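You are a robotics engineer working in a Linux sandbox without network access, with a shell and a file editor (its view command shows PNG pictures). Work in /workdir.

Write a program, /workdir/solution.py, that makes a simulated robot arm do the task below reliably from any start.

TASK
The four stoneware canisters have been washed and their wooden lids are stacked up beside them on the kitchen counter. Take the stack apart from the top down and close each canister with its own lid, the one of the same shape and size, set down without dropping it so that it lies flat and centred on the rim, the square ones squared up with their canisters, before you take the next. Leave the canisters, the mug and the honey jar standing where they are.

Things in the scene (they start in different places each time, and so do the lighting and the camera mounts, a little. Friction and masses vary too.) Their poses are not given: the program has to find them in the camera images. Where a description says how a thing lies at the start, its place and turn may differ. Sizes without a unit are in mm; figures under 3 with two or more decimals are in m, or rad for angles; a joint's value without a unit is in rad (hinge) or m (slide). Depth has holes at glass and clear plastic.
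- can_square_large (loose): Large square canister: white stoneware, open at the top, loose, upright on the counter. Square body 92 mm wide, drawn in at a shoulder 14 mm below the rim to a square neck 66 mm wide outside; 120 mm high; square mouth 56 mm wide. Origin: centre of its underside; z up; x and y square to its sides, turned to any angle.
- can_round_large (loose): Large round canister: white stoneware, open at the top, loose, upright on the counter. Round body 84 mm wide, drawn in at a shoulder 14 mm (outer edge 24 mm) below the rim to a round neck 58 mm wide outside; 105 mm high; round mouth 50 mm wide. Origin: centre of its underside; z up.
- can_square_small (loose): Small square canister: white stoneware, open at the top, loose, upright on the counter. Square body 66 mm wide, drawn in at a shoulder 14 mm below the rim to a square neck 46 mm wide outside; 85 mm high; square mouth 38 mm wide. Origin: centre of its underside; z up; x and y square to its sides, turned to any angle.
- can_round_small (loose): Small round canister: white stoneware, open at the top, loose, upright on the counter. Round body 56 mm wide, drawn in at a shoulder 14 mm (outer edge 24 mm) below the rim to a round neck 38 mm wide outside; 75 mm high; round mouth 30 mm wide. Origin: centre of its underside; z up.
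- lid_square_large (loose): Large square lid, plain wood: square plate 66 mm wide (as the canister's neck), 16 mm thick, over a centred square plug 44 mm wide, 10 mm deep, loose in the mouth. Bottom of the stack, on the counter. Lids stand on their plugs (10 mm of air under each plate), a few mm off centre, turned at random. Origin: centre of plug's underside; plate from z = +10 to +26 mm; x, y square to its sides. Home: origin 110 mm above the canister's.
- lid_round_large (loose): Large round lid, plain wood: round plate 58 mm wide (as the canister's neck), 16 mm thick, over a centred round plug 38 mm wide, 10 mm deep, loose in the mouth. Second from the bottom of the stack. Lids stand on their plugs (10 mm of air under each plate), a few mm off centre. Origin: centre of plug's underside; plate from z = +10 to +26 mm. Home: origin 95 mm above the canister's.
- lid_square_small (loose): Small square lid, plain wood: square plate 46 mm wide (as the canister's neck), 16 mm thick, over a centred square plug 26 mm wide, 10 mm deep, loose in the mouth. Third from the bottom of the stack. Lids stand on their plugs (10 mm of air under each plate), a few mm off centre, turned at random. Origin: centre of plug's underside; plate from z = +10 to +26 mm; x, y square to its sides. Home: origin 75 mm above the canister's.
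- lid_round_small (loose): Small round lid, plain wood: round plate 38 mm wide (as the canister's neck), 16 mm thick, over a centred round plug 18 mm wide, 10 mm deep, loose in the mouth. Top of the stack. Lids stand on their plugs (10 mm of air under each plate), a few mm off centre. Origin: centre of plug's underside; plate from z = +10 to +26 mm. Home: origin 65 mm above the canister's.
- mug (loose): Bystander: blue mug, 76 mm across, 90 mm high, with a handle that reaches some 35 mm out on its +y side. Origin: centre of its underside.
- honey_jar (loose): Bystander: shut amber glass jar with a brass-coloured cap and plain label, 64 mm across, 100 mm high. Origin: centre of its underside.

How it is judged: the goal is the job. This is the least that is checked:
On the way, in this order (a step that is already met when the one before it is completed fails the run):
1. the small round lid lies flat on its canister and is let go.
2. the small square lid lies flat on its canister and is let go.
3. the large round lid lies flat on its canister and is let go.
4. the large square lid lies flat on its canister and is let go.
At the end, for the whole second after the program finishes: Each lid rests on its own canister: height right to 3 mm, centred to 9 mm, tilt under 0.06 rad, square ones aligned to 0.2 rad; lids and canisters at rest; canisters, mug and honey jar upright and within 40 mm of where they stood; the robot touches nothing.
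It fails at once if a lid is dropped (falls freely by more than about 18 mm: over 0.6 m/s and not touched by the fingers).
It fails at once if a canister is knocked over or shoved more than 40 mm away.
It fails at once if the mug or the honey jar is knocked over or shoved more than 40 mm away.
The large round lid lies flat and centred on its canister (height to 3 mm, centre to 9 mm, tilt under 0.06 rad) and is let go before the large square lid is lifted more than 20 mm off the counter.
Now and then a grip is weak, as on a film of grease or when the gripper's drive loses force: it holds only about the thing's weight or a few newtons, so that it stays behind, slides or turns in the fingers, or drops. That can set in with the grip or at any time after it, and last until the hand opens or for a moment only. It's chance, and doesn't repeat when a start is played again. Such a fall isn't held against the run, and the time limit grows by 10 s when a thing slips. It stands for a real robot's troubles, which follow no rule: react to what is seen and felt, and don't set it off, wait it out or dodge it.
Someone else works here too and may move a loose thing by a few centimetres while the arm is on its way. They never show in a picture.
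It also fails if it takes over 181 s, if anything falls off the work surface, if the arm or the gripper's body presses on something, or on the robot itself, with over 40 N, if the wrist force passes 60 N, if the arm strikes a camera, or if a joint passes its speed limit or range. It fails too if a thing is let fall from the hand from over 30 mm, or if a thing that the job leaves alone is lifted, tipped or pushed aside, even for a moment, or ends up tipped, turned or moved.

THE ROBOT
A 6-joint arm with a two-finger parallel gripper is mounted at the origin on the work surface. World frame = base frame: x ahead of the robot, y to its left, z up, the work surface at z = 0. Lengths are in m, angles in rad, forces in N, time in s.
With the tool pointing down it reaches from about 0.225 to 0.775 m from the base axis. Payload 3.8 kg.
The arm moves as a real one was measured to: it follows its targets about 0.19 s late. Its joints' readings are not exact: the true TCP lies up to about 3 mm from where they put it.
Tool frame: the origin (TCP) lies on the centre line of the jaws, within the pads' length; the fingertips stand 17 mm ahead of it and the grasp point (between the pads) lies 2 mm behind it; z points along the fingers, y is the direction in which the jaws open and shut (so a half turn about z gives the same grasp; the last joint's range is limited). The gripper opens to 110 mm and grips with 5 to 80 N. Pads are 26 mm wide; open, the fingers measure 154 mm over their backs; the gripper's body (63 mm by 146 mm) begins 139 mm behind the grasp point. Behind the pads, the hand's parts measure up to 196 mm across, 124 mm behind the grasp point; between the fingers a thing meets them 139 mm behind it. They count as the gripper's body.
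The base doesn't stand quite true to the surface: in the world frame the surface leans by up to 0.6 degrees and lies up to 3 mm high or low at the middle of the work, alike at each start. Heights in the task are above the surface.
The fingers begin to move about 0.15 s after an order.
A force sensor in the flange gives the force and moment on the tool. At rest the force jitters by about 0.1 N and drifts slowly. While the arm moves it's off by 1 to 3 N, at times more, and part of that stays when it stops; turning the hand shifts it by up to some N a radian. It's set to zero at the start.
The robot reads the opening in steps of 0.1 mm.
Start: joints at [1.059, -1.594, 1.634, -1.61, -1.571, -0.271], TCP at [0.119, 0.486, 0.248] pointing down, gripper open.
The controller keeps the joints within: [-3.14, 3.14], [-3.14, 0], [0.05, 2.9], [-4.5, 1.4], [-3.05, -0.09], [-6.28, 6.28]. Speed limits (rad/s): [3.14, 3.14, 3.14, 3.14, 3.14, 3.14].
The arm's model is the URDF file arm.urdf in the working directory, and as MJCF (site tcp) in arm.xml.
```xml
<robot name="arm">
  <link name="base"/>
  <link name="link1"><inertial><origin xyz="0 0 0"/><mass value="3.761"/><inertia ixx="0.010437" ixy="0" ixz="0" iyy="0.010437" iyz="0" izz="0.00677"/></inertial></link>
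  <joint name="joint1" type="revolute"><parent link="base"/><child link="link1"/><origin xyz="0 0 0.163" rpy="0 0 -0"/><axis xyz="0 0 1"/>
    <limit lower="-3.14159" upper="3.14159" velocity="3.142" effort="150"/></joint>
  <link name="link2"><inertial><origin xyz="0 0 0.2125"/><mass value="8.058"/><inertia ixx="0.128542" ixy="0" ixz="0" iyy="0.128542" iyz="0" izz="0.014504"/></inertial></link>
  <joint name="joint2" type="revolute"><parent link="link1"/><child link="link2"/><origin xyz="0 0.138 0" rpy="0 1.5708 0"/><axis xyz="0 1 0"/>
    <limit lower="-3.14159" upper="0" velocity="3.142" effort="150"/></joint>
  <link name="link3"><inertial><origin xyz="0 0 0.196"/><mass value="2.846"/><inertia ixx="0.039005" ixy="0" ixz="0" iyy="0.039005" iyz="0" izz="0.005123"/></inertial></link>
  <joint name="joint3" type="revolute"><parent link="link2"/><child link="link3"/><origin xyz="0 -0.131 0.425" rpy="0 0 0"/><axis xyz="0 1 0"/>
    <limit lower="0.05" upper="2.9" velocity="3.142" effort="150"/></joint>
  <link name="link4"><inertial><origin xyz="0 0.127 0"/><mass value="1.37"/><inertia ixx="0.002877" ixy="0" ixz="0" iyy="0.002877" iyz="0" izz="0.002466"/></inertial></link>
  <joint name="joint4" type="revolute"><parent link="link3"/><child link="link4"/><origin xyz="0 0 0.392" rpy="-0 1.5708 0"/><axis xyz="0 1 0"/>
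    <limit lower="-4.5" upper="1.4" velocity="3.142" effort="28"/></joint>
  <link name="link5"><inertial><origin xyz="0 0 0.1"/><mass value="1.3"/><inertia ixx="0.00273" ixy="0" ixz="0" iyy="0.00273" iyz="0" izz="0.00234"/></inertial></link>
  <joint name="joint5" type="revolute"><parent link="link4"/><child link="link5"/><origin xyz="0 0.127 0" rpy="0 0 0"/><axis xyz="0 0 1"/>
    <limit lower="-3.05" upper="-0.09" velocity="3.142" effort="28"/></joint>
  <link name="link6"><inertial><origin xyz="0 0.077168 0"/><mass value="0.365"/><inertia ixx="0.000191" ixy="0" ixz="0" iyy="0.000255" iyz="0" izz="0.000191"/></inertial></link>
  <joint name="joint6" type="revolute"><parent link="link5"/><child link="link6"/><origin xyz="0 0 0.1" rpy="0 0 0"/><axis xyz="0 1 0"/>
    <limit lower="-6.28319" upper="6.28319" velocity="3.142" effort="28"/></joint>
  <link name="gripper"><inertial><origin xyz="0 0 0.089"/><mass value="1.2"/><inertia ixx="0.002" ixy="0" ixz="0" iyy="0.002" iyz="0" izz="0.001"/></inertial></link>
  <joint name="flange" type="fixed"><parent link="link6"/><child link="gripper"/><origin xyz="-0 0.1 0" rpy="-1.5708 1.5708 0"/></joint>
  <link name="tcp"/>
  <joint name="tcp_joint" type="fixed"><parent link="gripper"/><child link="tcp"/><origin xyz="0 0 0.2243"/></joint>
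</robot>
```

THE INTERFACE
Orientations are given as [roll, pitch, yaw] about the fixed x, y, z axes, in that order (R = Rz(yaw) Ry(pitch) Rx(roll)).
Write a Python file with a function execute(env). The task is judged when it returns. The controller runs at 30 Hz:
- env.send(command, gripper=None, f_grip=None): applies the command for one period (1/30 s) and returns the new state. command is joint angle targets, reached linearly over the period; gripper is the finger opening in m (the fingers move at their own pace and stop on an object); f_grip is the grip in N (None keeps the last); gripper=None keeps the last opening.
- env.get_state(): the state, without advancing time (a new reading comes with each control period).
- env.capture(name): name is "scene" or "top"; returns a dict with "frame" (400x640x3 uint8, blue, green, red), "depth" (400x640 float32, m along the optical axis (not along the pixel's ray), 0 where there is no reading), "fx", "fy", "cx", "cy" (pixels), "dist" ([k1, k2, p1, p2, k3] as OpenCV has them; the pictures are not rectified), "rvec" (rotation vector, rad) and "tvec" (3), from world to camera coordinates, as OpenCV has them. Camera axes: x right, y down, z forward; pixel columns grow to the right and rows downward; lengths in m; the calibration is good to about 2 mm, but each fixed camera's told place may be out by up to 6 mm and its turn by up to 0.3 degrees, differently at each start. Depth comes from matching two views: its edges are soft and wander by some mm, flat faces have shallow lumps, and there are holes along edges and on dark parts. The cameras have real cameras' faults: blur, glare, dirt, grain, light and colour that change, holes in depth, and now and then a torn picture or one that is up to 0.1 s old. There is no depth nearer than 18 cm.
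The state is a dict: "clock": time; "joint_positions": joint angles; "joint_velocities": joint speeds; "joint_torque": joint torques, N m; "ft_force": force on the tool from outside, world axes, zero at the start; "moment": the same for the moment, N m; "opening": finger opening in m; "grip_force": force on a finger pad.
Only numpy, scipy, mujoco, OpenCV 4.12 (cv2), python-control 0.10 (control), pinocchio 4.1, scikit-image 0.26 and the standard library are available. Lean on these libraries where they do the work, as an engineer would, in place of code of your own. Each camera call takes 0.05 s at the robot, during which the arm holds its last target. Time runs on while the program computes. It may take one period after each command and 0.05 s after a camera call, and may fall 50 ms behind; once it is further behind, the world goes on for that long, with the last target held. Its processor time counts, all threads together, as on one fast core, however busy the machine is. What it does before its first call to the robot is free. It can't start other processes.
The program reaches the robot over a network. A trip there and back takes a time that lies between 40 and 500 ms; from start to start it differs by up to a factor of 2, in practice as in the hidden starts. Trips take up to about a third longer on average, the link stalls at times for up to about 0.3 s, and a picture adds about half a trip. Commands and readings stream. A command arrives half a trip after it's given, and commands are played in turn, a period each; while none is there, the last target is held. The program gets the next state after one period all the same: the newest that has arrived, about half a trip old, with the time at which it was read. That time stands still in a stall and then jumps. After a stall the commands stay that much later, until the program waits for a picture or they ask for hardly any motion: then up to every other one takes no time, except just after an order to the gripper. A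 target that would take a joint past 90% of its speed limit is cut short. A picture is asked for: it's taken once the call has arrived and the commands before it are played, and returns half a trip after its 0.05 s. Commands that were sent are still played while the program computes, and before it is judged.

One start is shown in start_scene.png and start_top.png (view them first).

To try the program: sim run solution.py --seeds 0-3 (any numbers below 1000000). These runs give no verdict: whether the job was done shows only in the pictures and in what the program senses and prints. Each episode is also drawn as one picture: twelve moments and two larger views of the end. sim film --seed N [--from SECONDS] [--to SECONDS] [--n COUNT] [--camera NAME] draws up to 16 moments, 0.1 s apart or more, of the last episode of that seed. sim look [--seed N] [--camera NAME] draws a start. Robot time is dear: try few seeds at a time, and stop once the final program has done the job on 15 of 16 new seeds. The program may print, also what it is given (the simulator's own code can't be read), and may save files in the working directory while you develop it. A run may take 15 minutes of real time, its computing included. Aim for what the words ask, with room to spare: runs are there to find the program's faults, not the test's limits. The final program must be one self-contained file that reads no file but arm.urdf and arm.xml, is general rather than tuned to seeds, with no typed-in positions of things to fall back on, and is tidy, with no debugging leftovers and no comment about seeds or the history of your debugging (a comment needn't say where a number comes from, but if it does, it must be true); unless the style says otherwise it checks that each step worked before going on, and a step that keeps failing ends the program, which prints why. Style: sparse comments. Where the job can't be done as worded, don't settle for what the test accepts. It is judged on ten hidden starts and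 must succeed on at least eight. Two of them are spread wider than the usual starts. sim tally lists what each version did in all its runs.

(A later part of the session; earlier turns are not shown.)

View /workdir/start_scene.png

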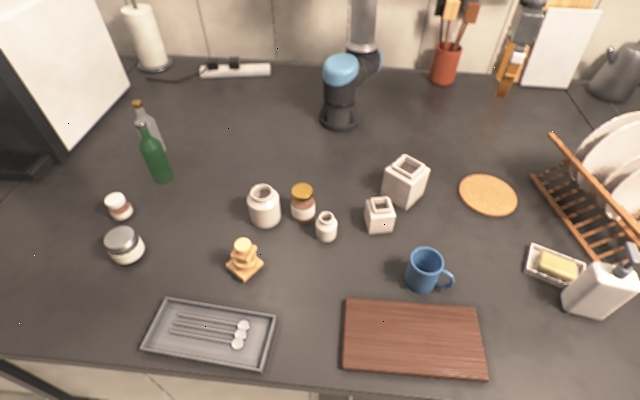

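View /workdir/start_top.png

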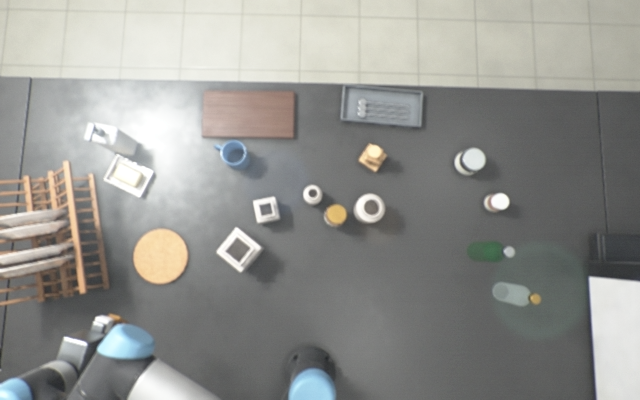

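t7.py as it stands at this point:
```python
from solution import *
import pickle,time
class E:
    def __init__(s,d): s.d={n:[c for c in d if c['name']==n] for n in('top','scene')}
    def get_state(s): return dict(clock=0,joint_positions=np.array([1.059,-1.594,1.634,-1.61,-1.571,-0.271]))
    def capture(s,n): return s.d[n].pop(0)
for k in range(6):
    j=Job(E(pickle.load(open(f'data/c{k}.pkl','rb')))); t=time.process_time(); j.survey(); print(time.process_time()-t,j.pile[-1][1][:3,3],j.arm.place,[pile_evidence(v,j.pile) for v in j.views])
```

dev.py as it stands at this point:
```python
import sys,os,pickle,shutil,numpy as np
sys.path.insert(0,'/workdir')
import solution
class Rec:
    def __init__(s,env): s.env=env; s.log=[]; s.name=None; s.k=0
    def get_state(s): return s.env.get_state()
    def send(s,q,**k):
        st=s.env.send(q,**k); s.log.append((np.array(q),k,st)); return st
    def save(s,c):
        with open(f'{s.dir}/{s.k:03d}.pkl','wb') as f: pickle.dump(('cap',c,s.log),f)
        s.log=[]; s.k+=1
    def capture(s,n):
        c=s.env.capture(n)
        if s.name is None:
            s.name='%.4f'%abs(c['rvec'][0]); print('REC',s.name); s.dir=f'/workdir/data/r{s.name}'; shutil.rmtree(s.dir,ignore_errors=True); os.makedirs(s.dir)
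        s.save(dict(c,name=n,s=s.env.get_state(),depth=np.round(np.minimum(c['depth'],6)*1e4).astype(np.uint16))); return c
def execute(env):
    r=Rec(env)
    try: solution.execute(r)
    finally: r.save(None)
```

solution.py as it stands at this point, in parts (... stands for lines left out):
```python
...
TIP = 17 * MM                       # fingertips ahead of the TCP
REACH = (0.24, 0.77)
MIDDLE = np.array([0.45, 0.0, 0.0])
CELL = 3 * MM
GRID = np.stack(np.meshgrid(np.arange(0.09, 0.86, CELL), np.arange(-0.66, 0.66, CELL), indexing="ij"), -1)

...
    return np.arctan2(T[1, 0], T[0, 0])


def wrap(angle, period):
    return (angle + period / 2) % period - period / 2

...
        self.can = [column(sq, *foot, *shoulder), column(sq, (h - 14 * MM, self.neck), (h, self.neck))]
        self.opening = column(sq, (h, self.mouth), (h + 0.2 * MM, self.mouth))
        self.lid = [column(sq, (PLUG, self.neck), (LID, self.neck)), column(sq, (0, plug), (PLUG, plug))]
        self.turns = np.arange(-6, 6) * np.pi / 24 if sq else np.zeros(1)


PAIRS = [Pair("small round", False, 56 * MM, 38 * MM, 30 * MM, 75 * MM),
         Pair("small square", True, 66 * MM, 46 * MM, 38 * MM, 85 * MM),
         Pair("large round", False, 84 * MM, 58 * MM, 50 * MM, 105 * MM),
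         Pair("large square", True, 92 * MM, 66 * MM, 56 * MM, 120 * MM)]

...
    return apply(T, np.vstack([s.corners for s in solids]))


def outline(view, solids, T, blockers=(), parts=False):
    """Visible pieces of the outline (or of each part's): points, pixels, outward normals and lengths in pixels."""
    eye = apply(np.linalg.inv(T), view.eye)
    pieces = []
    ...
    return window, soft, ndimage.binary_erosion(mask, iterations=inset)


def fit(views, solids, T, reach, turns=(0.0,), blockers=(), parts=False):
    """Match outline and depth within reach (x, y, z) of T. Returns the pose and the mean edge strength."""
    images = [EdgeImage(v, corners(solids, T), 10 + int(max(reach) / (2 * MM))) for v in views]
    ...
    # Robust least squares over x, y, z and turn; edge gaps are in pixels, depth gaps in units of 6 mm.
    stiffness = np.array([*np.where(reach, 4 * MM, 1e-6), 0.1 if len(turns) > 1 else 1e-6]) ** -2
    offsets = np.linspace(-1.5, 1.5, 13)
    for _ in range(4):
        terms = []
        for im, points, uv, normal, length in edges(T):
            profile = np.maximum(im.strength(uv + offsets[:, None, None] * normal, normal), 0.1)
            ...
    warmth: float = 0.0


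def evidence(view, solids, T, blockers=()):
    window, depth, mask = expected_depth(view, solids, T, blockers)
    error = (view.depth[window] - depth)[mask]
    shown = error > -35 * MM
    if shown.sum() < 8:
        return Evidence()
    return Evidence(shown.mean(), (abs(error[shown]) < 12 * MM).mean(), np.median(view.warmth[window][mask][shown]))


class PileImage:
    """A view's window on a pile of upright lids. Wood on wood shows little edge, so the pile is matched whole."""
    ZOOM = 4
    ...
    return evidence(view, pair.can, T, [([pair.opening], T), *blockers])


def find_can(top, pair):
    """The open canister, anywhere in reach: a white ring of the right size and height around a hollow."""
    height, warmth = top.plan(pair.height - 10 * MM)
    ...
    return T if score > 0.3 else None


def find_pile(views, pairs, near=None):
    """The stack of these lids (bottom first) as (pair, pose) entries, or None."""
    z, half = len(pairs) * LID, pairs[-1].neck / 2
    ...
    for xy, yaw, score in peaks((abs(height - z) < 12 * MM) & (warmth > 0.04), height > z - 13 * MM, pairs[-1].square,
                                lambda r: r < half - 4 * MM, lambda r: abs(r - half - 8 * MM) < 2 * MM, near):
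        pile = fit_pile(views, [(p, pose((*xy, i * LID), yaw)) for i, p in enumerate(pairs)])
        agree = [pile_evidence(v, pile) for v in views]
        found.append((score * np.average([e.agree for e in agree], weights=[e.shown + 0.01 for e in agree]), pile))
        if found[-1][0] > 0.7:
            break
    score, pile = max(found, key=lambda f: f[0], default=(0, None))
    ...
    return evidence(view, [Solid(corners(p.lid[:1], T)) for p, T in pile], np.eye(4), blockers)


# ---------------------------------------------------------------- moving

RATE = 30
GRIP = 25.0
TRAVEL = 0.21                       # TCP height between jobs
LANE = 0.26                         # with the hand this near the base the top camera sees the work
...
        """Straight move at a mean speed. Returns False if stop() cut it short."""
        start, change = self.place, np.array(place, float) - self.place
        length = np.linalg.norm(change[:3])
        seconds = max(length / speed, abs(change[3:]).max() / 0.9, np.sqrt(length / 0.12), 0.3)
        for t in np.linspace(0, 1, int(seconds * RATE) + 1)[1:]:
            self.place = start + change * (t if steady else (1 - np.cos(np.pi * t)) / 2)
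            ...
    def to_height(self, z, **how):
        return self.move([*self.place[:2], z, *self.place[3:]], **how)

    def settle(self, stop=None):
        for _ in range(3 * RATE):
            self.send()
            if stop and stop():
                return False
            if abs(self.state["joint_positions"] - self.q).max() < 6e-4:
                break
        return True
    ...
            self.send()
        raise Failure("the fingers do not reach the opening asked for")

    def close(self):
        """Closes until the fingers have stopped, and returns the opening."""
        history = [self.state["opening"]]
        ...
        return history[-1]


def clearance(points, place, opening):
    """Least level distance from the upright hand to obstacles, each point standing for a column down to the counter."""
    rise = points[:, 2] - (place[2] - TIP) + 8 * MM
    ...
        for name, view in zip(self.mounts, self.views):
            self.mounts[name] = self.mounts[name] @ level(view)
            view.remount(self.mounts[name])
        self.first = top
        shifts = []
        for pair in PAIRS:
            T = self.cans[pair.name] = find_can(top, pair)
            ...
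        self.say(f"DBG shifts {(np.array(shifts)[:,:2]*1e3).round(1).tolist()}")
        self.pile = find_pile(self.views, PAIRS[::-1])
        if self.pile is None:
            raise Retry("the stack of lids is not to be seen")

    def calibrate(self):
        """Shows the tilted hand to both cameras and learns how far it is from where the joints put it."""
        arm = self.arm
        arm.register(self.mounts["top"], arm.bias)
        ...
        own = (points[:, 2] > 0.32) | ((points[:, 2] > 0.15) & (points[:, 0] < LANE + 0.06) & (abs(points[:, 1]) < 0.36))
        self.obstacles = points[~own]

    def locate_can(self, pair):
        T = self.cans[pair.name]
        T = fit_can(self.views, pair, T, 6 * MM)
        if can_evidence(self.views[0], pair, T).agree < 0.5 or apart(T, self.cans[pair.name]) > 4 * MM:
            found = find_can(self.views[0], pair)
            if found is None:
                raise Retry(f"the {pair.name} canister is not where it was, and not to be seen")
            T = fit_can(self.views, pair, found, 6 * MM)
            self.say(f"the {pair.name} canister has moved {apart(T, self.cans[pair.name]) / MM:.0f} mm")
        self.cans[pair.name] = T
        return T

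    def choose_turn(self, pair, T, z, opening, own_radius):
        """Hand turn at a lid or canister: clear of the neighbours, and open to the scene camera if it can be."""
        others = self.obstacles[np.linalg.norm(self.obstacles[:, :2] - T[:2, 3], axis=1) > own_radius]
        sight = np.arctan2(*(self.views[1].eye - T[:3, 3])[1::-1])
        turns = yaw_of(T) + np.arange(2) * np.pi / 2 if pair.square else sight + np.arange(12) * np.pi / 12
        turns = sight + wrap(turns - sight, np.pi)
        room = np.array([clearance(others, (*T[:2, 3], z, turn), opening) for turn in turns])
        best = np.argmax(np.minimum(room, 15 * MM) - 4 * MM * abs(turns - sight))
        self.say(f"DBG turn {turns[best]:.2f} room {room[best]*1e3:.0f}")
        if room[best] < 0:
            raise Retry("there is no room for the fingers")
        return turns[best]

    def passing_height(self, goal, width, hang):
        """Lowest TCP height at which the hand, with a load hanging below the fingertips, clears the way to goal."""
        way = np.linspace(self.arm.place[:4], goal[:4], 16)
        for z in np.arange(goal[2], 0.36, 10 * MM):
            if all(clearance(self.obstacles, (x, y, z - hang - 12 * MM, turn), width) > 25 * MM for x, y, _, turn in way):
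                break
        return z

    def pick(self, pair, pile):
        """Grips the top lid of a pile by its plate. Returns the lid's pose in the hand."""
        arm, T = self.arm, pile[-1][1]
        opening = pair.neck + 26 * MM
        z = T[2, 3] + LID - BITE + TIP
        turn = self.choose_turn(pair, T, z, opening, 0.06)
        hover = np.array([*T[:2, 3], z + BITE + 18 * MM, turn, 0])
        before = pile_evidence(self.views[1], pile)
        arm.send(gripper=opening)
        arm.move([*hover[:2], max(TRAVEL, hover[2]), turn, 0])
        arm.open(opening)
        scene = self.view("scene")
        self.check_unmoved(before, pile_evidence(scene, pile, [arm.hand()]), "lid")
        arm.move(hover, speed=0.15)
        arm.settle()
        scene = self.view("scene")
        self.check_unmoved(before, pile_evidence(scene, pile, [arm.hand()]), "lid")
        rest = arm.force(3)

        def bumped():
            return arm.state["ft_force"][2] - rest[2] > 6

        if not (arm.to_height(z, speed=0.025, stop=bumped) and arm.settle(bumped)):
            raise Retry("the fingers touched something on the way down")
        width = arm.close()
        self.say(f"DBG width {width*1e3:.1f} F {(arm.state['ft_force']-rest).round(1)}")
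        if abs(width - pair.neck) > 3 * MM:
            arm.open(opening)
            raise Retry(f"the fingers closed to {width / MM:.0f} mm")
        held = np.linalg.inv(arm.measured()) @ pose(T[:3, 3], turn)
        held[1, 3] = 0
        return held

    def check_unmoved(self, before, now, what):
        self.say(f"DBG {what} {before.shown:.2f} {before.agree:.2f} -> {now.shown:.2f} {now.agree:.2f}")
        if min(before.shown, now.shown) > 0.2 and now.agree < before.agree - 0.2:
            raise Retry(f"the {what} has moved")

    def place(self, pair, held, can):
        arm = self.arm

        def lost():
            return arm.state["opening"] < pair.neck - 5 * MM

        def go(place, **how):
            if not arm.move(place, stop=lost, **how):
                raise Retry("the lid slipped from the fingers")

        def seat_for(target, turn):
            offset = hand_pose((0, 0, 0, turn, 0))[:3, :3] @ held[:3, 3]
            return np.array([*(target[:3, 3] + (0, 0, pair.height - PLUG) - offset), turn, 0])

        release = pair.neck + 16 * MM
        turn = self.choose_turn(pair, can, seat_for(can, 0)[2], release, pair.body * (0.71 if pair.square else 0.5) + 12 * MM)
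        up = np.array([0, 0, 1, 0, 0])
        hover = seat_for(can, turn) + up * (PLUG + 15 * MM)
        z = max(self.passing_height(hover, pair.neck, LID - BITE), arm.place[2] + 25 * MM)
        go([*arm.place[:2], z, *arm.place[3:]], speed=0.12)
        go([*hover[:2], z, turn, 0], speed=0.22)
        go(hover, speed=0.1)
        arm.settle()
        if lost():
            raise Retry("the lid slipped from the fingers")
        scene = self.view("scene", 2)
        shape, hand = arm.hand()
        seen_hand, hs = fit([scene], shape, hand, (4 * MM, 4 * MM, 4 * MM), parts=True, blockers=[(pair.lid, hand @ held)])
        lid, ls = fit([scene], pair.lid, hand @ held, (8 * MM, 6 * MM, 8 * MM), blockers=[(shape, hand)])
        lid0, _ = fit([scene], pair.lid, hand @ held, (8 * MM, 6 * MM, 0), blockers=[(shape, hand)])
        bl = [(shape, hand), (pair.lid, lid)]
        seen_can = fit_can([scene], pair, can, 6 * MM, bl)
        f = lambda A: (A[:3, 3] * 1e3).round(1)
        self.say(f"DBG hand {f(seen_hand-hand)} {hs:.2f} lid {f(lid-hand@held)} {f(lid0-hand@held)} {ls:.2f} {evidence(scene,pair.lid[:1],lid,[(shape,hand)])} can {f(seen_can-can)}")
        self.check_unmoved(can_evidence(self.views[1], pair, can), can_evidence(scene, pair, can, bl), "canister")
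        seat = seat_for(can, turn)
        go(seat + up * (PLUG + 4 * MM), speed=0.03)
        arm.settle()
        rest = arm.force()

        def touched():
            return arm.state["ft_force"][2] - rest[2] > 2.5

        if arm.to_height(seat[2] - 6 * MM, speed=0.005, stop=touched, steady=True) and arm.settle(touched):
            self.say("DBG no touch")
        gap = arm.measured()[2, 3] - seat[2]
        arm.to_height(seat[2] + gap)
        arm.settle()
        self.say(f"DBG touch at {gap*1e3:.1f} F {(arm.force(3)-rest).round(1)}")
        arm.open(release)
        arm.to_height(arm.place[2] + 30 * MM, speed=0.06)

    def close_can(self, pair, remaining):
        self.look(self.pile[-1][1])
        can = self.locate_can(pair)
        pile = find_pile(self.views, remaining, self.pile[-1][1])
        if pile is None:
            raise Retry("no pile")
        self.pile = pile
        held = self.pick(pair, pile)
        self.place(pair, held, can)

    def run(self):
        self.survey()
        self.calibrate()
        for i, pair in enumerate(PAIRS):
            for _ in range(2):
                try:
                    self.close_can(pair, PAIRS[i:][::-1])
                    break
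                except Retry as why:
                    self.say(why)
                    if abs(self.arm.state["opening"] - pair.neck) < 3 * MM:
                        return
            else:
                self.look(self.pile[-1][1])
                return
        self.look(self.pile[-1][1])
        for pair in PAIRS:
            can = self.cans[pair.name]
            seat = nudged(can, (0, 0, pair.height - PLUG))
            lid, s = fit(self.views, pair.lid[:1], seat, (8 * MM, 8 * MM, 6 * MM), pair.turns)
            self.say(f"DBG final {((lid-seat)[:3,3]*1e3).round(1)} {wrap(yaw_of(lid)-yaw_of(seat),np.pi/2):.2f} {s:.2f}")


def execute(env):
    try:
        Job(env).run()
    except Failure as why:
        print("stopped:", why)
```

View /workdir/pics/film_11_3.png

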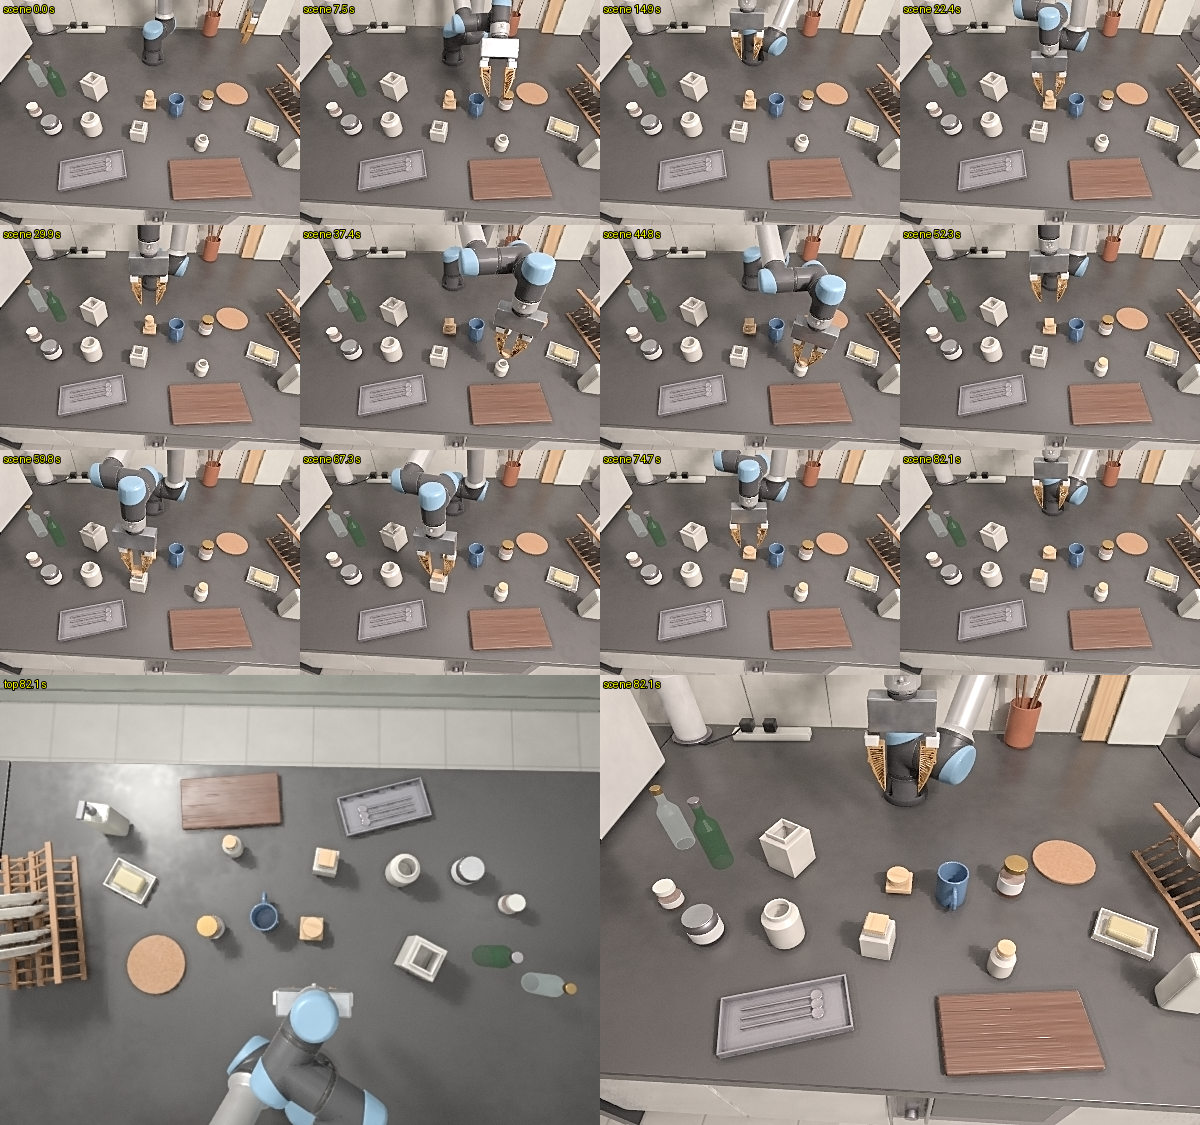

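```bash
cd /workdir; python - <<'E'
s=open('solution.py').read()

a=s.index('def find_can'); b=s.index('def find_pile')
s=s[:a]+'''def find_can(top, pair, near=None):
    """A white shoulder of the right size and height: around a hollow anywhere, or open or shut near a place."""
    height, warmth = top.plan(pair.height - 10 * MM)
    mouth, body = pair.mouth / 2, pair.body / 2
    hollow = mouth - 6 * MM if near is None else 0
    found = []
    for xy, yaw, score in peaks((abs(height - pair.height + 18 * MM) < 18 * MM) & (abs(warmth) < 0.14),
                                height > pair.height - 35 * MM, pair.square,
                                lambda r: (r > mouth + 2 * MM) & (r < body - 2 * MM),
                                lambda r: (r < hollow) | (abs(r - body - 9.5 * MM) < 1.5 * MM), near):
        T = fit_can([top], pair, pose((*xy, 0), yaw), 12 * MM)
        shut = evidence(top, [pair.opening], T).agree if hollow else 0
        found.append((score * can_evidence(top, pair, T).agree * (1 - shut), T))
    score, T = max(found, key=lambda f: f[0], default=(0, None))
    return T if score > 0.25 else None


'''+s[b:]
a=s.index('        agree = [pile_evidence(v, pile)'); b=s.index('        if found[-1][0] > 0.7')
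s=s[:a]+'''        found.append((score * agreement(views, pairs[-1].lid[:1], pile[-1][1]), pile))
'''+s[b:]
s=s.replace('''class PileImage:''','''def agreement(views, solids, T):
    found = [evidence(v, solids, T) for v in views]
    return np.average([e.agree for e in found], weights=[e.shown + 0.01 for e in found])


class PileImage:''')
s=s.replace('''# ---------------------------------------------------------------- moving
''','''def find_fallen(views, pair, ground):
    """A lid lying any way up; ground is the height that each pixel of the top view would have without it."""
    top = views[0]
    height = np.where(top.depth > 0, top.cloud[..., 2], 0)
    radius = np.linalg.norm(top.cloud[..., :2], axis=2)
    fresh = (height > ground + 8 * MM) & (top.warmth > 0.04) & (radius > 0.15) & (radius < 0.85)
    fresh &= ~ndimage.binary_dilation(height > 0.17, iterations=4)
    labels, count = ndimage.label(ndimage.binary_opening(ndimage.binary_closing(fresh)))
    found = []
    for label in np.argsort(-np.bincount(labels.ravel())[1:])[:2] + 1:
        blob = (labels == label) & (top.depth > 0)
        if blob.sum() < 25:
            continue
        summit = np.percentile(height[blob], 90)
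        for tilt in np.radians((0, 180, 90, 45)):
            tries = []
            for yaw in pair.turns[::2] if tilt % np.pi == 0 else np.arange(16) * np.pi / 8:
                T = pose(yaw=yaw, pitch=tilt)
                points = corners(pair.lid, T)
                support = max(summit - np.ptp(points[:, 2]), 0)
                T[:3, 3] = (*(top.cloud[blob].mean(0) - corners(pair.lid[:1], T).mean(0))[:2],
                            support * (support > 5 * MM) - points[:, 2].min())
                T, strength = fit(views, pair.lid, T, (10 * MM, 10 * MM, 0), rounds=0)
                tries.append((strength, T))
            for _, T in sorted(tries, key=lambda t: -t[0])[:3]:
                turns = (-0.12, 0, 0.12) if len(tries) > 1 else (0.0,)
                T, strength = fit(views, pair.lid, T, (4 * MM, 4 * MM, 2 * MM), turns)
                found.append((strength * np.mean([likeness(v, pair.lid, T, ground if v is top else 0) for v in views]), T))
    score, T = max(found, key=lambda f: f[0], default=(0, None))
    print("DBG fallen", [(round(s, 2), round(np.degrees(tilt_of(T)))) for s, T in found])
    return T if score > 0.15 else None


def likeness(view, solids, T, ground):
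    """From 0 to 1, how well the blurred heights of a thing on the ground match those seen on it."""
    window, _ = view.window(corners(solids, T), 5)
    depth = render(view, window, solids, T)
    mask = np.isfinite(depth)
    height = view.eye[2] + np.where(mask, depth, 0) * (view.rays[window] @ view.T[:3, 2])
    height = ndimage.gaussian_filter(np.where(mask, height, np.broadcast_to(ground, view.depth.shape)[window]), 1.3)
    error = (view.cloud[window][..., 2] - height)[mask & (view.depth[window] > 0)]
    return np.exp(-0.5 * (error / (5 * MM)) ** 2).sum() / (len(error) + 1)


# ---------------------------------------------------------------- moving
''')
s=s.replace("blockers=(), parts=False):\n    \"\"\"Match outline","blockers=(), parts=False, rounds=4):\n    \"\"\"Match outline").replace("    for _ in range(4):\n        terms","    for _ in range(rounds):\n        terms")
s=s.replace('''def wrap(angle''','''def tilt_of(T):
    return np.arccos(np.clip(T[2, 2], -1, 1))


def wrap(angle''')
s=s.replace("GRIP = 25.0","GRIP, LOOSE_GRIP = 20.0, 6.0")
a=s.index('    def close(self):'); b=s.index('def clearance')
s=s[:a]+'''    def close(self, width):
        """Closes gently on a thing of about this width, until the fingers have stopped. Returns the opening."""
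        for opening in np.arange(self.state["opening"], width - 8 * MM, -2.5 * MM):
            self.send(gripper=opening, f_grip=GRIP)
        history = []
        self.send(gripper=0.0)
        for _ in range(2 * RATE):
            self.send()
            history.append(self.state["opening"] if self.state["grip_force"] > 1 else np.nan)
            if len(history) >= 10 and np.ptp(history[-10:]) < 0.4 * MM:
                break
        return self.state["opening"]

    def lower(self, z, speed, limit, stop=None):
        """Goes down to z unless the hand meets a force over limit first; then it holds there and returns True."""
        rest = self.force()[2]
        pushes = [0.0]

        def touched():
            pushes.append(self.state["ft_force"][2] - rest)
            return min(pushes[-2:]) > limit or (stop and stop())

        if self.to_height(z, speed=speed, stop=touched, steady=True) and self.settle(touched):
            return False
        self.place[2] = self.measured()[2, 3]
        self.q = self.inverse(hand_pose(self.place), self.q)
        self.settle(tolerance=1.5e-3)
        return True


'''+s[b:]
s=s.replace("def settle(self, stop=None):","def settle(self, stop=None, tolerance=6e-4):").replace("- self.q).max() < 6e-4:","- self.q).max() < tolerance:")
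s=s.replace("seconds = max(length / speed, abs(change[3:]).max() / 0.9, np.sqrt(length / 0.12), 0.3)","seconds = max(length / speed, abs(change[3:]).max() / 0.9, np.sqrt(length / 0.15), 0.2)")

a=s.index('    def locate_can')
s=s[:a]+'''    def locate_can(self, pair):
        top, known = self.views[0], self.cans[pair.name]
        T = fit_can(self.views, pair, known, 6 * MM)
        if can_evidence(top, pair, T).agree < 0.4 or apart(T, known) > 4 * MM:
            found = find_can(top, pair, known)
            if found is None:
                raise Retry(f"the {pair.name} canister is not to be seen")
            T = fit_can(self.views, pair, found, 6 * MM)
            self.say(f"the {pair.name} canister is {apart(T, known) / MM:.0f} mm from where it was")
        self.cans[pair.name] = T
        return T

    def lid_on_can(self, pair):
        """Pose of the lid if it lies on its canister in some way, and whether it lies well."""
        seat = pair.seat(self.locate_can(pair))
        half = pair.neck / 2
        height, warmth = self.views[0].plan(pair.height + PLATE)
        for xy, yaw, _ in peaks((height > pair.height + 6 * MM) & (warmth > 0.04), height > pair.height + 6 * MM, pair.square,
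                                lambda r: r < half - 4 * MM, lambda r: abs(r - half - 8 * MM) < 2 * MM, seat):
            lid = pose((*xy, seat[2, 3]), yaw)
            if apart(lid, seat) < half + 5 * MM:
                lid, _ = fit(self.views, pair.lid[:1], lid, (4 * MM, 4 * MM, 6 * MM), pair.turns[3:10] if pair.square else (0.0,))
                rise, twist = (lid - seat)[2, 3], pair.square * wrap(yaw_of(lid) - yaw_of(seat), np.pi / 2)
                self.say(f"the {pair.name} lid lies {apart(lid, seat) / MM:.1f} mm off centre, "
                         f"{rise / MM:+.1f} mm high, turned {twist:+.2f} rad")
                return lid, apart(lid, seat) < 7 * MM and abs(rise) < 3.5 * MM and abs(twist) < 0.14
        return None, False

    def locate_lid(self, pair):
        """The pile that the lid tops: the stack, or the lid alone if it has fallen."""
        below = [p for p in PAIRS[::-1] if p.neck > pair.neck]
        pile = find_pile(self.views, [*below, pair], self.pile[0][1])
        if pile:
            self.pile = pile
            return pile
        rest = find_pile(self.views, below, self.pile[0][1]) if below else []
        top = self.views[0]
        ground = self.ground.copy()
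        known = [(p.lid, T) for p, T in rest or []]
        for p in PAIRS[:PAIRS.index(pair)]:
            known.append((p.lid, p.seat(self.cans[p.name])))
        for solids, T in known:
            window, _ = top.window(corners(solids, T), 4)
            mask = ndimage.binary_dilation(np.isfinite(render(top, window, solids, T)), iterations=2)
            ground[window] = np.maximum(ground[window], mask * (T[2, 3] + LID))
        lid = find_fallen(self.views, pair, ground)
        if lid is None:
            raise Retry(f"the {pair.name} lid is not to be seen")
        self.say(f"the {pair.name} lid lies at {lid[:3, 3].round(3)}, tilted {np.degrees(tilt_of(lid)):.0f} degrees")
        if tilt_of(lid) > 0.3:
            raise Failure("the lid is not upright")
        return [(pair, lid)]

    def choose_turn(self, pair, T, z, opening, own_radius):
        """Hand turn at a lid or canister: clear of the neighbours, and open to the scene camera if it can be."""
        others = self.obstacles[np.linalg.norm(self.obstacles[:, :2] - T[:2, 3], axis=1) > own_radius]
        sight = np.arctan2(*(self.views[1].eye - T[:3, 3])[1::-1])
        turns = yaw_of(T) + np.arange(2) * np.pi / 2 if pair.square else sight + np.arange(12) * np.pi / 12
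        turns = sight + wrap(turns - sight, np.pi)
        room = np.array([clearance(others, (*T[:2, 3], z, turn), opening) for turn in turns])
        best = np.argmax(np.minimum(room, 15 * MM) - 4 * MM * abs(turns - sight))
        return turns[best], room[best]

    def passing_height(self, goal, width, hang):
        """Lowest TCP height at which the hand, with a load hanging below the fingertips, clears the way to goal."""
        way = np.linspace(self.arm.place[:4], goal[:4], 16)
        for z in np.arange(goal[2], 0.36, 10 * MM):
            if all(clearance(self.obstacles, (x, y, z - hang - 12 * MM, turn), width) > 25 * MM for x, y, _, turn in way):
                break
        return z

    def pick(self, pair, pile):
        """Grips the top lid of a pile by its plate. Returns the lid's pose in the hand."""
        arm, T = self.arm, pile[-1][1]
        z = T[2, 3] + LID - BITE + TIP
        for opening in pair.neck + np.array([26, 18, 12]) * MM:
            turn, room = self.choose_turn(pair, T, z, opening, pair.radius + 12 * MM)
            if room > 4 * MM:
                break
        self.say(f"DBG pick {T[:3,3].round(3)} turn {turn:.2f} room {room*1e3:.0f} open {opening*1e3:.0f}")
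        if room < 0:
            raise Retry(f"there is no room for the fingers at the {pair.name} lid")
        hover = np.array([*T[:2, 3], z + BITE + 15 * MM, turn, 0])
        before = pile_evidence(self.views[1], pile)
        arm.send(gripper=opening)
        arm.move([*hover[:2], max(TRAVEL, self.passing_height(hover, opening, 0)), turn, 0])
        arm.open(opening)
        arm.move(hover, speed=0.15)
        arm.settle()
        now = pile_evidence(self.view("scene"), pile, [arm.hand()])
        if has_moved(before, now):
            raise Retry(f"the {pair.name} lid has been moved")
        if arm.lower(z, 0.025 if now.shown > IN_SIGHT else 0.005, limit=4):
            raise Retry("the fingers touched something on the way down")
        for _ in range(2):
            width = arm.close(pair.neck)
            self.say(f"DBG width {width*1e3:.1f} grip {arm.state['grip_force']:.1f}")
            if not -9 * MM < width - pair.neck < 2 * MM:
                arm.open(opening)
                raise Retry(f"the fingers closed to {width / MM:.0f} mm on the {pair.name} lid")
            if arm.state["grip_force"] > 0.6 * GRIP:
                held = np.linalg.inv(arm.measured()) @ pose(T[:3, 3], turn)
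                held[1, 3] = 0
                return held
            self.say("the grip is weak; gripping again")
            arm.open(opening)
        raise Retry("the grip stays weak")

    def lost(self, pair):
        return self.arm.state["opening"] < pair.neck - 14 * MM

    def carry(self, pair, place, speed):
        if not self.arm.move(place, speed, stop=lambda: self.lost(pair)):
            raise Retry(f"the {pair.name} lid slipped from the fingers")

    def in_hand(self, scene, pair, held, trust):
        """The lid's pose in the hand, changed only if the picture bears out another one better by `trust`."""
        shape, hand = self.arm.hand()
        fingers = [(shape, hand)]
        seen, _ = fit([scene], pair.lid, hand @ held, (10 * MM, 10 * MM, 10 * MM), blockers=fingers)
        moved = np.linalg.inv(hand) @ seen
        moved[1, 3] = 0
        old, new = (evidence(scene, pair.lid[:1], hand @ T, fingers, 6 * MM).agree for T in (held, moved))
        self.say(f"DBG in hand {((moved-held)[:3,3]*1e3).round(1)} {old:.2f} {new:.2f}")
        if new > old + trust:
            self.say(f"the lid has shifted {np.linalg.norm((moved - held)[:3, 3]) / MM:.0f} mm in the fingers")
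            return moved
        return held

    def place(self, pair, held):
        """Carries the held lid to its canister, lowers it until it rests there, and lets go."""
        arm, missed = self.arm, False

        def above_seat(rise):
            offset = hand_pose((0, 0, 0, turn, 0))[:3, :3] @ held[:3, 3]
            return np.array([*(pair.seat(can)[:3, 3] - offset + (0, 0, rise)), turn, 0])

        def lower(rise, speed, limit):
            touched = arm.lower(above_seat(rise)[2], speed, limit, stop=lambda: self.lost(pair))
            if self.lost(pair):
                raise Retry(f"the {pair.name} lid slipped from the fingers")
            return touched

        def gap():
            return arm.place[2] - above_seat(0)[2]

        release = pair.neck + 12 * MM
        for _ in range(4):
            can, turn = self.cans[pair.name], 0.0
            turn, room = self.choose_turn(pair, can, above_seat(0)[2], release, pair.radius + 12 * MM)
            self.say(f"DBG place {can[:2,3].round(3)} turn {turn:.2f} room {room*1e3:.0f}")
            hover = above_seat(PLUG + 15 * MM)
            if not missed:
                z = max(self.passing_height(hover, pair.neck, LID - BITE), arm.place[2] + 25 * MM)
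                self.carry(pair, [*arm.place[:2], z, *arm.place[3:]], 0.1)
                self.carry(pair, [*hover[:2], z, turn, 0], 0.2)
            self.carry(pair, hover, 0.1)
            arm.settle()
            scene = self.view("scene", 2)
            if self.lost(pair):
                raise Retry(f"the {pair.name} lid slipped from the fingers")
            in_front = [arm.hand(), (pair.lid, arm.measured() @ held)]
            if has_moved(can_evidence(self.views[1], pair, can), can_evidence(scene, pair, can, in_front)):
                self.say(f"the {pair.name} canister has been moved")
                self.look(can)
                self.locate_can(pair)
                missed = False
                continue
            held = self.in_hand(scene, pair, held, 0.0 if missed else 0.3)
            self.carry(pair, above_seat(PLUG + 5 * MM), 0.03)
            arm.settle()
            lower(-3.5 * MM, 0.004, 2.5)
            self.say(f"DBG touch {gap()*1e3:.1f} grip {arm.state['grip_force']:.1f}")
            if gap() > 4 * MM:
                # A loose grip lets a lid that has turned or slid in the fingers settle on the rim.
                arm.send(f_grip=LOOSE_GRIP)
                lower(-2 * MM, 0.004, 5)
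                self.say(f"DBG touch2 {gap()*1e3:.1f}")
            if gap() > 4 * MM:
                seat = pose(pair.seat(can)[:3, 3], turn)
                lid, _ = fit([self.view("scene", 2)], pair.lid[:1], nudged(seat, (0, 0, gap() / 2)),
                             (6 * MM, 6 * MM, 8 * MM), blockers=[arm.hand()])
                self.say(f"DBG at touch {((lid-seat)[:3,3]*1e3).round(1)}")
                if lid[2, 3] - seat[2, 3] > 5 * MM and not missed:
                    self.say("the plug has missed the mouth")
                    arm.send(f_grip=GRIP)
                    missed = True
                    continue
            arm.open(release)
            arm.to_height(arm.place[2] + 25 * MM, speed=0.06)
            return
        raise Failure(f"the {pair.name} lid cannot be brought to its canister")

    def close_can(self, pair, handled):
        """Works on one lid until it is seen to lie well on its canister."""
        for attempt in range(6):
            try:
                self.locate_can(pair)
                lid, well = self.lid_on_can(pair) if handled else (None, False)
                if well:
                    return
                if attempt == 5:
                    break
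                held = self.pick(pair, self.locate_lid(pair) if lid is None else [(pair, lid)])
                handled = True
                self.place(pair, held)
            except Retry as why:
                self.say(why)
                if self.arm.state["grip_force"] > 1 and not self.lost(pair):
                    raise Failure(f"{why}, with the lid still in the hand")
            self.look(self.pile[0][1])
        raise Failure(f"the {pair.name} lid is still not on its canister after five tries")

    def run(self):
        for attempt in range(3):
            try:
                self.survey()
                break
            except Retry as why:
                if attempt == 2:
                    raise Failure(why)
        self.calibrate()
        self.look(self.pile[0][1])
        for pair in PAIRS:
            self.close_can(pair, handled=False)
        for pair in PAIRS[:-1]:
            self.close_can(pair, handled=True)
        self.say("all four canisters are closed")


def execute(env):
    try:
        Job(env).run()
    except Failure as why:
        print("stopped:", why)
'''
s=s.replace('''        self.first = top
''','')
s=s.replace('''            raise Retry("the stack of lids is not to be seen")
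''','''            raise Retry("the stack of lids is not to be seen")
        bare = (top.depth == 0) | (np.linalg.norm(top.cloud[..., :2] - self.pile[0][1][:2, 3], axis=2) < 0.06)
        self.ground = np.where(bare | (top.cloud[..., 2] > 0.17), 0, top.cloud[..., 2])
''')
s=s.replace('''        self.turns = np.arange(-6, 6) * np.pi / 24 if sq else np.zeros(1)
''','''        self.turns = np.arange(-6, 6) * np.pi / 24 if sq else np.zeros(1)
        self.radius = self.body * (np.sqrt(0.5) if sq else 0.5)

    def seat(self, can):
        return nudged(can, (0, 0, self.height - PLUG))
''')
s=s.replace("def evidence(view, solids, T, blockers=()):","def evidence(view, solids, T, blockers=(), tolerance=12 * MM):").replace("(abs(error[shown]) < 12 * MM)","(abs(error[shown]) < tolerance)")
s=s.replace('''def agreement(''','''def has_moved(before, now):
    print(f"DBG moved? {before.shown:.2f} {before.agree:.2f} -> {now.shown:.2f} {now.agree:.2f}")
    return min(before.shown, now.shown) > IN_SIGHT and now.agree < before.agree - 0.2


def agreement(''')
s=s.replace("CELL = 3 * MM","IN_SIGHT = 0.2                      # share of a thing that must show for a picture to tell about it\nCELL = 3 * MM")
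open('solution.py','w').write(s)
E
OMP_NUM_THREADS=1 python t7.py | cut -c1-80; sim run dev.py --seeds 0-3 | sed 's/np.float..//g'
```

```text
   0.0 s  DBG shifts [[-4.7, 3.1], [-2.6, 2.9], [-2.8, 6.0], [0.5, 4.9]]
0.903047806 [4.29500000e-01 5.55111512e-16 7.80000000e-02] [0.11907117 0.4854552
   0.0 s  DBG shifts [[-10.8, 2.1], [-10.0, 6.0], [-9.4, 2.4], [-10.4, 1.8]]
0.9874746400000003 [ 0.5335 -0.0715  0.078 ] [0.11907117 0.4854552  0.24782812 1
   0.0 s  DBG shifts [[2.8, -9.2], [3.8, -6.5], [5.2, -10.2], [5.0, -6.7]]
0.7832446150000001 [0.3765 0.226  0.078 ] [0.11907117 0.4854552  0.24782812 1.32
   0.0 s  DBG shifts [[-8.1, 2.2], [-9.8, -1.1], [-6.3, -3.4], [-7.9, -1.5]]
0.8550118869999999 [0.3395 0.3365 0.078 ] [0.11907117 0.4854552  0.24782812 1.32
   0.0 s  DBG shifts [[-1.8, -0.4], [-1.9, 3.0], [-0.5, 1.4], [-2.0, 0.5]]
0.9237005749999998 [ 0.3625 -0.287   0.078 ] [0.11907117 0.4854552  0.24782812 1
   0.0 s  DBG shifts [[0.8, -3.5], [0.5, -2.3], [-0.3, -2.2], [-1.7, -3.5]]
0.814031902 [ 0.427  -0.2115  0.078 ] [0.11907117 0.4854552  0.24782812 1.329996
seed 0: ran (128.4 s, 4.03 s of it while the program computed)
  peaks (forces smoothed over 0.04 s; joint_speed as a share of its limit): {'wrist_N': 18.71, 'joint_speed': 0.61}
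  printed:
    REC 2.1423
       2.3 s  DBG shifts [[-7.2, 3.0], [-9.8, -1.0], [-6.4, -3.0], [-7.3, -1.4]]
       6.3 s  DBG hand [ 4.   0.1 -1.8] 0.48 0.91
       9.4 s  DBG hand [ 2.5  0.1 -2. ] 0.56 0.90
      12.5 s  DBG hand [ 2.   1.8 -2.8] 0.52 0.91
      16.4 s  DBG pick [0.339 0.337 0.078] turn -0.34 room 117 open 64
    DBG moved? 0.97 0.93 -> 0.98 0.94
      22.7 s  DBG width 35.1 grip 20.0
      22.7 s  DBG place [ 0.485 -0.365] turn 0.60 room 113
    DBG moved? 1.00 0.96 -> 1.00 0.98
      29.3 s  DBG in hand [-12.9   0.    7.6] 0.72 0.22
      35.0 s  DBG touch -0.1 grip 20.0
      40.9 s  the small round lid lies 5.7 mm off centre, -1.3 mm high, turned +0.00 rad
      40.9 s  DBG pick [0.337 0.335 0.052] turn -0.42 room 50 open 72
    DBG moved? 0.97 0.91 -> 0.97 0.94
      47.4 s  DBG width 43.9 grip 20.0
      47.4 s  DBG place [ 0.705 -0.001] turn 0.35 room 109
    DBG moved? 0.98 0.93 -> 1.00 0.94
      52.7 s  DBG in hand [3.8 0.  0.9] 0.78 0.85
      58.1 s  DBG touch 0.0 grip 20.0
      63.5 s  the small square lid lies 3.4 mm off centre, -0.4 mm high, turned -0.01 rad
      63.5 s  DBG pick [0.337 0.337 0.026] turn -0.34 room 37 open 84
    DBG moved? 0.99 0.91 -> 0.99 0.94
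      69.9 s  DBG width 55.3 grip 20.0
      69.9 s  DBG place [0.539 0.3  ] turn -0.39 room 115
    DBG moved? 0.98 0.95 -> 1.00 0.95
      73.4 s  DBG in hand [3.9 0.  1.3] 0.82 0.86
      78.9 s  DBG touch -0.1 grip 20.0
      84.0 s  the large round lid lies 2.8 mm off centre, -0.7 mm high, turned +0.00 rad
      84.0 s  DBG pick [0.335 0.339 0.   ] turn -0.49 room 13 open 92
    DBG moved? 0.99 0.92 -> 0.99 0.95
      90.6 s  DBG width 63.9 grip 20.0
      90.6 s  DBG place [0.441 0.102] turn 0.58 room 152
    DBG moved? 0.97 0.96 -> 0.98 0.95
      94.9 s  DBG in hand [3.9 0.  1. ] 0.86 0.92
     100.3 s  DBG touch 0.2 grip 20.0
     104.8 s  the large square lid lies 2.9 mm off centre, -1.3 mm high, turned -0.01 rad
     104.8 s  the small round lid lies 7.2 mm off centre, -1.6 mm high, turned +0.00 rad
     104.8 s  DBG pick [ 0.48  -0.368  0.063] turn 0.60 room 110 open 64
    DBG moved? 0.84 0.80 -> 0.90 0.76
     112.2 s  DBG width 35.2 grip 20.0
     112.2 s  DBG place [ 0.487 -0.365] turn 0.60 room 113
    DBG moved? 0.99 0.95 -> 1.00 0.97
     114.8 s  DBG in hand [-14.4   0.    4.3] 0.90 0.40
     120.8 s  DBG touch -1.8 grip 20.0
     126.7 s  the small round lid lies 2.4 mm off centre, -1.4 mm high, turned +0.00 rad
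     126.7 s  the small square lid lies 4.0 mm off centre, +0.0 mm high, turned -0.03 rad
     126.7 s  the large round lid lies 3.6 mm off centre, -1.0 mm high, turned +0.00 rad
     126.7 s  all four canisters are closed
seed 1: ran (101.85 s, 3.77 s of it while the program computed)
  peaks (forces smoothed over 0.04 s; joint_speed as a share of its limit): {'wrist_N': 14.2, 'joint_speed': 0.48}
  printed:
    REC 2.1214
       2.2 s  DBG shifts [[3.1, -9.2], [3.5, -7.2], [5.0, -9.7], [5.6, -6.6]]
       6.2 s  DBG hand [-4.6  6.9 -4.4] 0.51 0.90
       9.2 s  DBG hand [-4.9  6.3 -5.6] 0.56 0.89
      12.3 s  DBG hand [-4.6  7.7 -6.7] 0.50 0.91
      16.3 s  DBG pick [0.376 0.227 0.078] turn -0.24 room 87 open 64
    DBG moved? 0.98 0.96 -> 0.96 0.93
      22.5 s  DBG width 35.1 grip 20.0
      22.5 s  DBG place [ 0.621 -0.001] turn 0.10 room 75
    DBG moved? 0.99 0.92 -> 1.00 0.94
      26.7 s  DBG in hand [1.6 0.  1.7] 0.90 0.94
      32.0 s  DBG touch 0.3 grip 20.0
      37.2 s  the small round lid lies 0.4 mm off centre, -2.2 mm high, turned +0.00 rad
      37.2 s  DBG pick [0.377 0.223 0.052] turn 0.00 room 90 open 72
    DBG moved? 0.99 0.95 -> 0.99 0.97
      43.5 s  DBG width 43.9 grip 20.0
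      43.5 s  DBG place [ 0.497 -0.127] turn -0.30 room 35
    DBG moved? 0.95 0.94 -> 0.97 0.93
      47.5 s  DBG in hand [1.9 0.  5.5] 0.39 0.85
      47.5 s  the lid has shifted 6 mm in the fingers
      52.9 s  DBG touch -0.9 grip 20.0
      58.0 s  the small square lid lies 0.6 mm off centre, -1.5 mm high, turned +0.01 rad
      58.0 s  DBG pick [0.379 0.227 0.026] turn -0.24 room 84 open 84
    DBG moved? 0.98 0.93 -> 0.99 0.95
      64.3 s  DBG width 54.2 grip 20.0
      64.3 s  DBG place [0.53  0.346] turn -0.48 room 223
    DBG moved? 0.99 0.97 -> 1.00 0.96
      67.8 s  DBG in hand [1.3 0.  0.4] 0.85 0.87
      73.3 s  DBG touch -0.3 grip 20.0
      78.1 s  the large round lid lies 1.0 mm off centre, -0.6 mm high, turned +0.00 rad
      78.1 s  DBG pick [0.376 0.225 0.   ] turn -0.07 room 88 open 92
    DBG moved? 0.99 0.93 -> 0.98 0.93
      84.7 s  DBG width 63.7 grip 20.0
      84.7 s  DBG place [ 0.449 -0.252] turn -0.28 room 195
    DBG moved? 0.98 0.97 -> 1.00 0.98
      89.7 s  DBG in hand [1.9 0.  1.9] 0.90 0.93
      94.9 s  DBG touch 0.6 grip 20.0
     100.0 s  the large square lid lies 0.8 mm off centre, -0.9 mm high, turned -0.01 rad
     100.0 s  the small round lid lies 0.9 mm off centre, -1.7 mm high, turned +0.00 rad
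     100.0 s  the small square lid lies 0.5 mm off centre, -1.0 mm high, turned +0.03 rad
     100.0 s  the large round lid lies 0.5 mm off centre, -0.5 mm high, turned +0.00 rad
     100.0 s  all four canisters are closed
seed 2: ran (102.27 s, 4.03 s of it while the program computed)
  peaks (forces smoothed over 0.04 s; joint_speed as a share of its limit): {'wrist_N': 18.97, 'joint_speed': 0.4}
  printed:
    REC 2.1758
       2.1 s  DBG shifts [[-10.3, 2.1], [-9.7, 5.3], [-9.7, 2.2], [-10.3, 0.9]]
       6.2 s  DBG hand [ 5.5  2.3 -1.3] 0.60 0.90
       9.1 s  DBG hand [ 5.9  1.7 -0.7] 0.61 0.88
      12.3 s  DBG hand [ 5.2  1.6 -1.7] 0.60 0.90
      15.6 s  DBG pick [ 0.534 -0.071  0.078] turn 0.23 room 101 open 64
    DBG moved? 0.99 0.93 -> 0.98 0.95
      22.4 s  DBG width 35.1 grip 20.0
      22.4 s  DBG place [0.65  0.071] turn -0.01 room 119
    DBG moved? 0.99 0.94 -> 1.00 0.96
      25.9 s  DBG in hand [0.6 0.  0.9] 0.85 0.87
      31.6 s  DBG touch -0.5 grip 20.0
      37.1 s  the small round lid lies 1.9 mm off centre, -0.3 mm high, turned -0.00 rad
      37.1 s  DBG pick [ 0.533 -0.074  0.052] turn 0.98 room 96 open 72
    DBG moved? 0.98 0.94 -> 0.99 0.95
      43.8 s  DBG width 43.9 grip 20.0
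      43.8 s  DBG place [ 0.538 -0.293] turn -0.18 room 163
    DBG moved? 0.98 0.97 -> 1.00 0.95
      47.4 s  DBG in hand [0.9 0.  0.8] 0.90 0.91
      52.7 s  DBG touch -0.1 grip 20.0
      57.6 s  the small square lid lies 0.9 mm off centre, -0.5 mm high, turned -0.08 rad
      57.6 s  DBG pick [ 0.534 -0.074  0.026] turn 0.23 room 85 open 84
    DBG moved? 0.99 0.96 -> 0.99 0.94
      64.3 s  DBG width 55.3 grip 20.0
      64.3 s  DBG place [0.446 0.099] turn -0.05 room 141
    DBG moved? 0.99 0.97 -> 1.00 0.96
      67.7 s  DBG in hand [2.7 0.  0.5] 0.81 0.85
      73.1 s  DBG touch 0.2 grip 20.0
      77.7 s  the large round lid lies 2.7 mm off centre, -1.4 mm high, turned +0.00 rad
      77.7 s  DBG pick [ 0.533 -0.076  0.   ] turn -0.39 room 80 open 92
    DBG moved? 0.99 0.98 -> 1.00 0.98
      84.5 s  DBG width 63.9 grip 20.0
      84.5 s  DBG place [0.613 0.322] turn 0.19 room 195
    DBG moved? 0.97 0.94 -> 0.99 0.96
      89.5 s  DBG in hand [0.5 0.  0.1] 0.87 0.88
      95.1 s  DBG touch -0.3 grip 20.0
     100.4 s  the large square lid lies 3.9 mm off centre, -0.0 mm high, turned -0.04 rad
     100.4 s  the small round lid lies 1.5 mm off centre, -0.7 mm high, turned -0.00 rad
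     100.4 s  the small square lid lies 1.0 mm off centre, -0.7 mm high, turned -0.06 rad
     100.4 s  the large round lid lies 2.2 mm off centre, -0.7 mm high, turned +0.00 rad
     100.4 s  all four canisters are closed
seed 3: ran (104.87 s, 3.66 s of it while the program computed)
  peaks (forces smoothed over 0.04 s; joint_speed as a share of its limit): {'wrist_N': 13.78, 'joint_speed': 0.58}
  printed:
    REC 2.1830
       2.2 s  DBG shifts [[-4.6, 2.9], [-2.4, 2.7], [-3.2, 6.4], [0.4, 5.2]]
       6.1 s  DBG hand [ 0.2 -2.8 -1.8] 0.56 0.92
       9.2 s  DBG hand [ 0.5 -3.2 -0.9] 0.66 0.90
      12.2 s  DBG hand [ 0.2 -4.1  0.5] 0.63 0.91
      15.7 s  DBG pick [0.429 0.    0.078] turn 0.06 room 150 open 64
    DBG moved? 0.99 0.94 -> 0.97 0.95
      23.3 s  DBG width 37.6 grip 0.5
      23.3 s  the grip is weak; gripping again
      25.1 s  DBG width 33.9 grip 20.0
      25.1 s  DBG place [0.661 0.24 ] turn -0.39 room 157
    DBG moved? 0.99 0.96 -> 0.98 0.95
      29.2 s  DBG in hand [-11.8   0.    1.3] 0.97 0.54
      34.8 s  DBG touch -0.5 grip 20.0
      40.0 s  the small round lid lies 3.1 mm off centre, -0.3 mm high, turned -0.00 rad
      40.0 s  DBG pick [ 0.43  -0.     0.052] turn 0.07 room 44 open 72
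    DBG moved? 0.98 0.97 -> 0.99 0.95
      46.4 s  DBG width 43.8 grip 20.0
      46.4 s  DBG place [ 0.618 -0.037] turn -0.16 room 134
    DBG moved? 0.98 0.90 -> 1.00 0.98
      49.6 s  DBG in hand [ 1.8  0.  -0.9] 0.85 0.90
      55.1 s  DBG touch -0.4 grip 20.0
      60.0 s  the small square lid lies 2.0 mm off centre, -0.8 mm high, turned +0.02 rad
      60.0 s  DBG pick [ 0.428 -0.001  0.026] turn 0.07 room 33 open 84
    DBG moved? 0.98 0.95 -> 0.99 0.96
      66.5 s  DBG width 54.4 grip 20.0
      66.5 s  DBG place [ 0.597 -0.258] turn 0.52 room 153
    DBG moved? 0.99 0.98 -> 1.00 0.97
      70.6 s  DBG in hand [ 0.4  0.  -0.3] 0.90 0.91
      76.3 s  DBG touch -1.1 grip 20.0
      81.6 s  the large round lid lies 0.7 mm off centre, -0.0 mm high, turned +0.00 rad
      81.6 s  DBG pick [0.425 0.001 0.   ] turn -0.03 room 27 open 92
    DBG moved? 0.99 0.96 -> 0.99 0.96
      88.3 s  DBG width 63.7 grip 20.0
      88.3 s  DBG place [ 0.35  -0.303] turn 1.10 room 145
    DBG moved? 0.98 0.95 -> 0.99 0.95
      92.7 s  DBG in hand [1.4 0.  1.1] 0.78 0.76
      98.2 s  DBG touch -0.1 grip 20.0
     103.0 s  the large square lid lies 3.1 mm off centre, -1.2 mm high, turned -0.05 rad
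     103.0 s  the small round lid lies 3.4 mm off centre, -0.5 mm high, turned -0.00 rad
     103.0 s  the small square lid lies 2.0 mm off centre, +0.2 mm high, turned +0.02 rad
     103.0 s  the large round lid lies 1.1 mm off centre, -0.3 mm high, turned +0.00 rad
     103.0 s  all four canisters are closed
seed 0 drawn, picture: /workdir/pics/film_15_0.png
seed 1 drawn, picture: /workdir/pics/film_15_1.png
seed 2 drawn, picture: /workdir/pics/film_15_2.png
seed 3 drawn, picture: /workdir/pics/film_15_3.png
4 run
```

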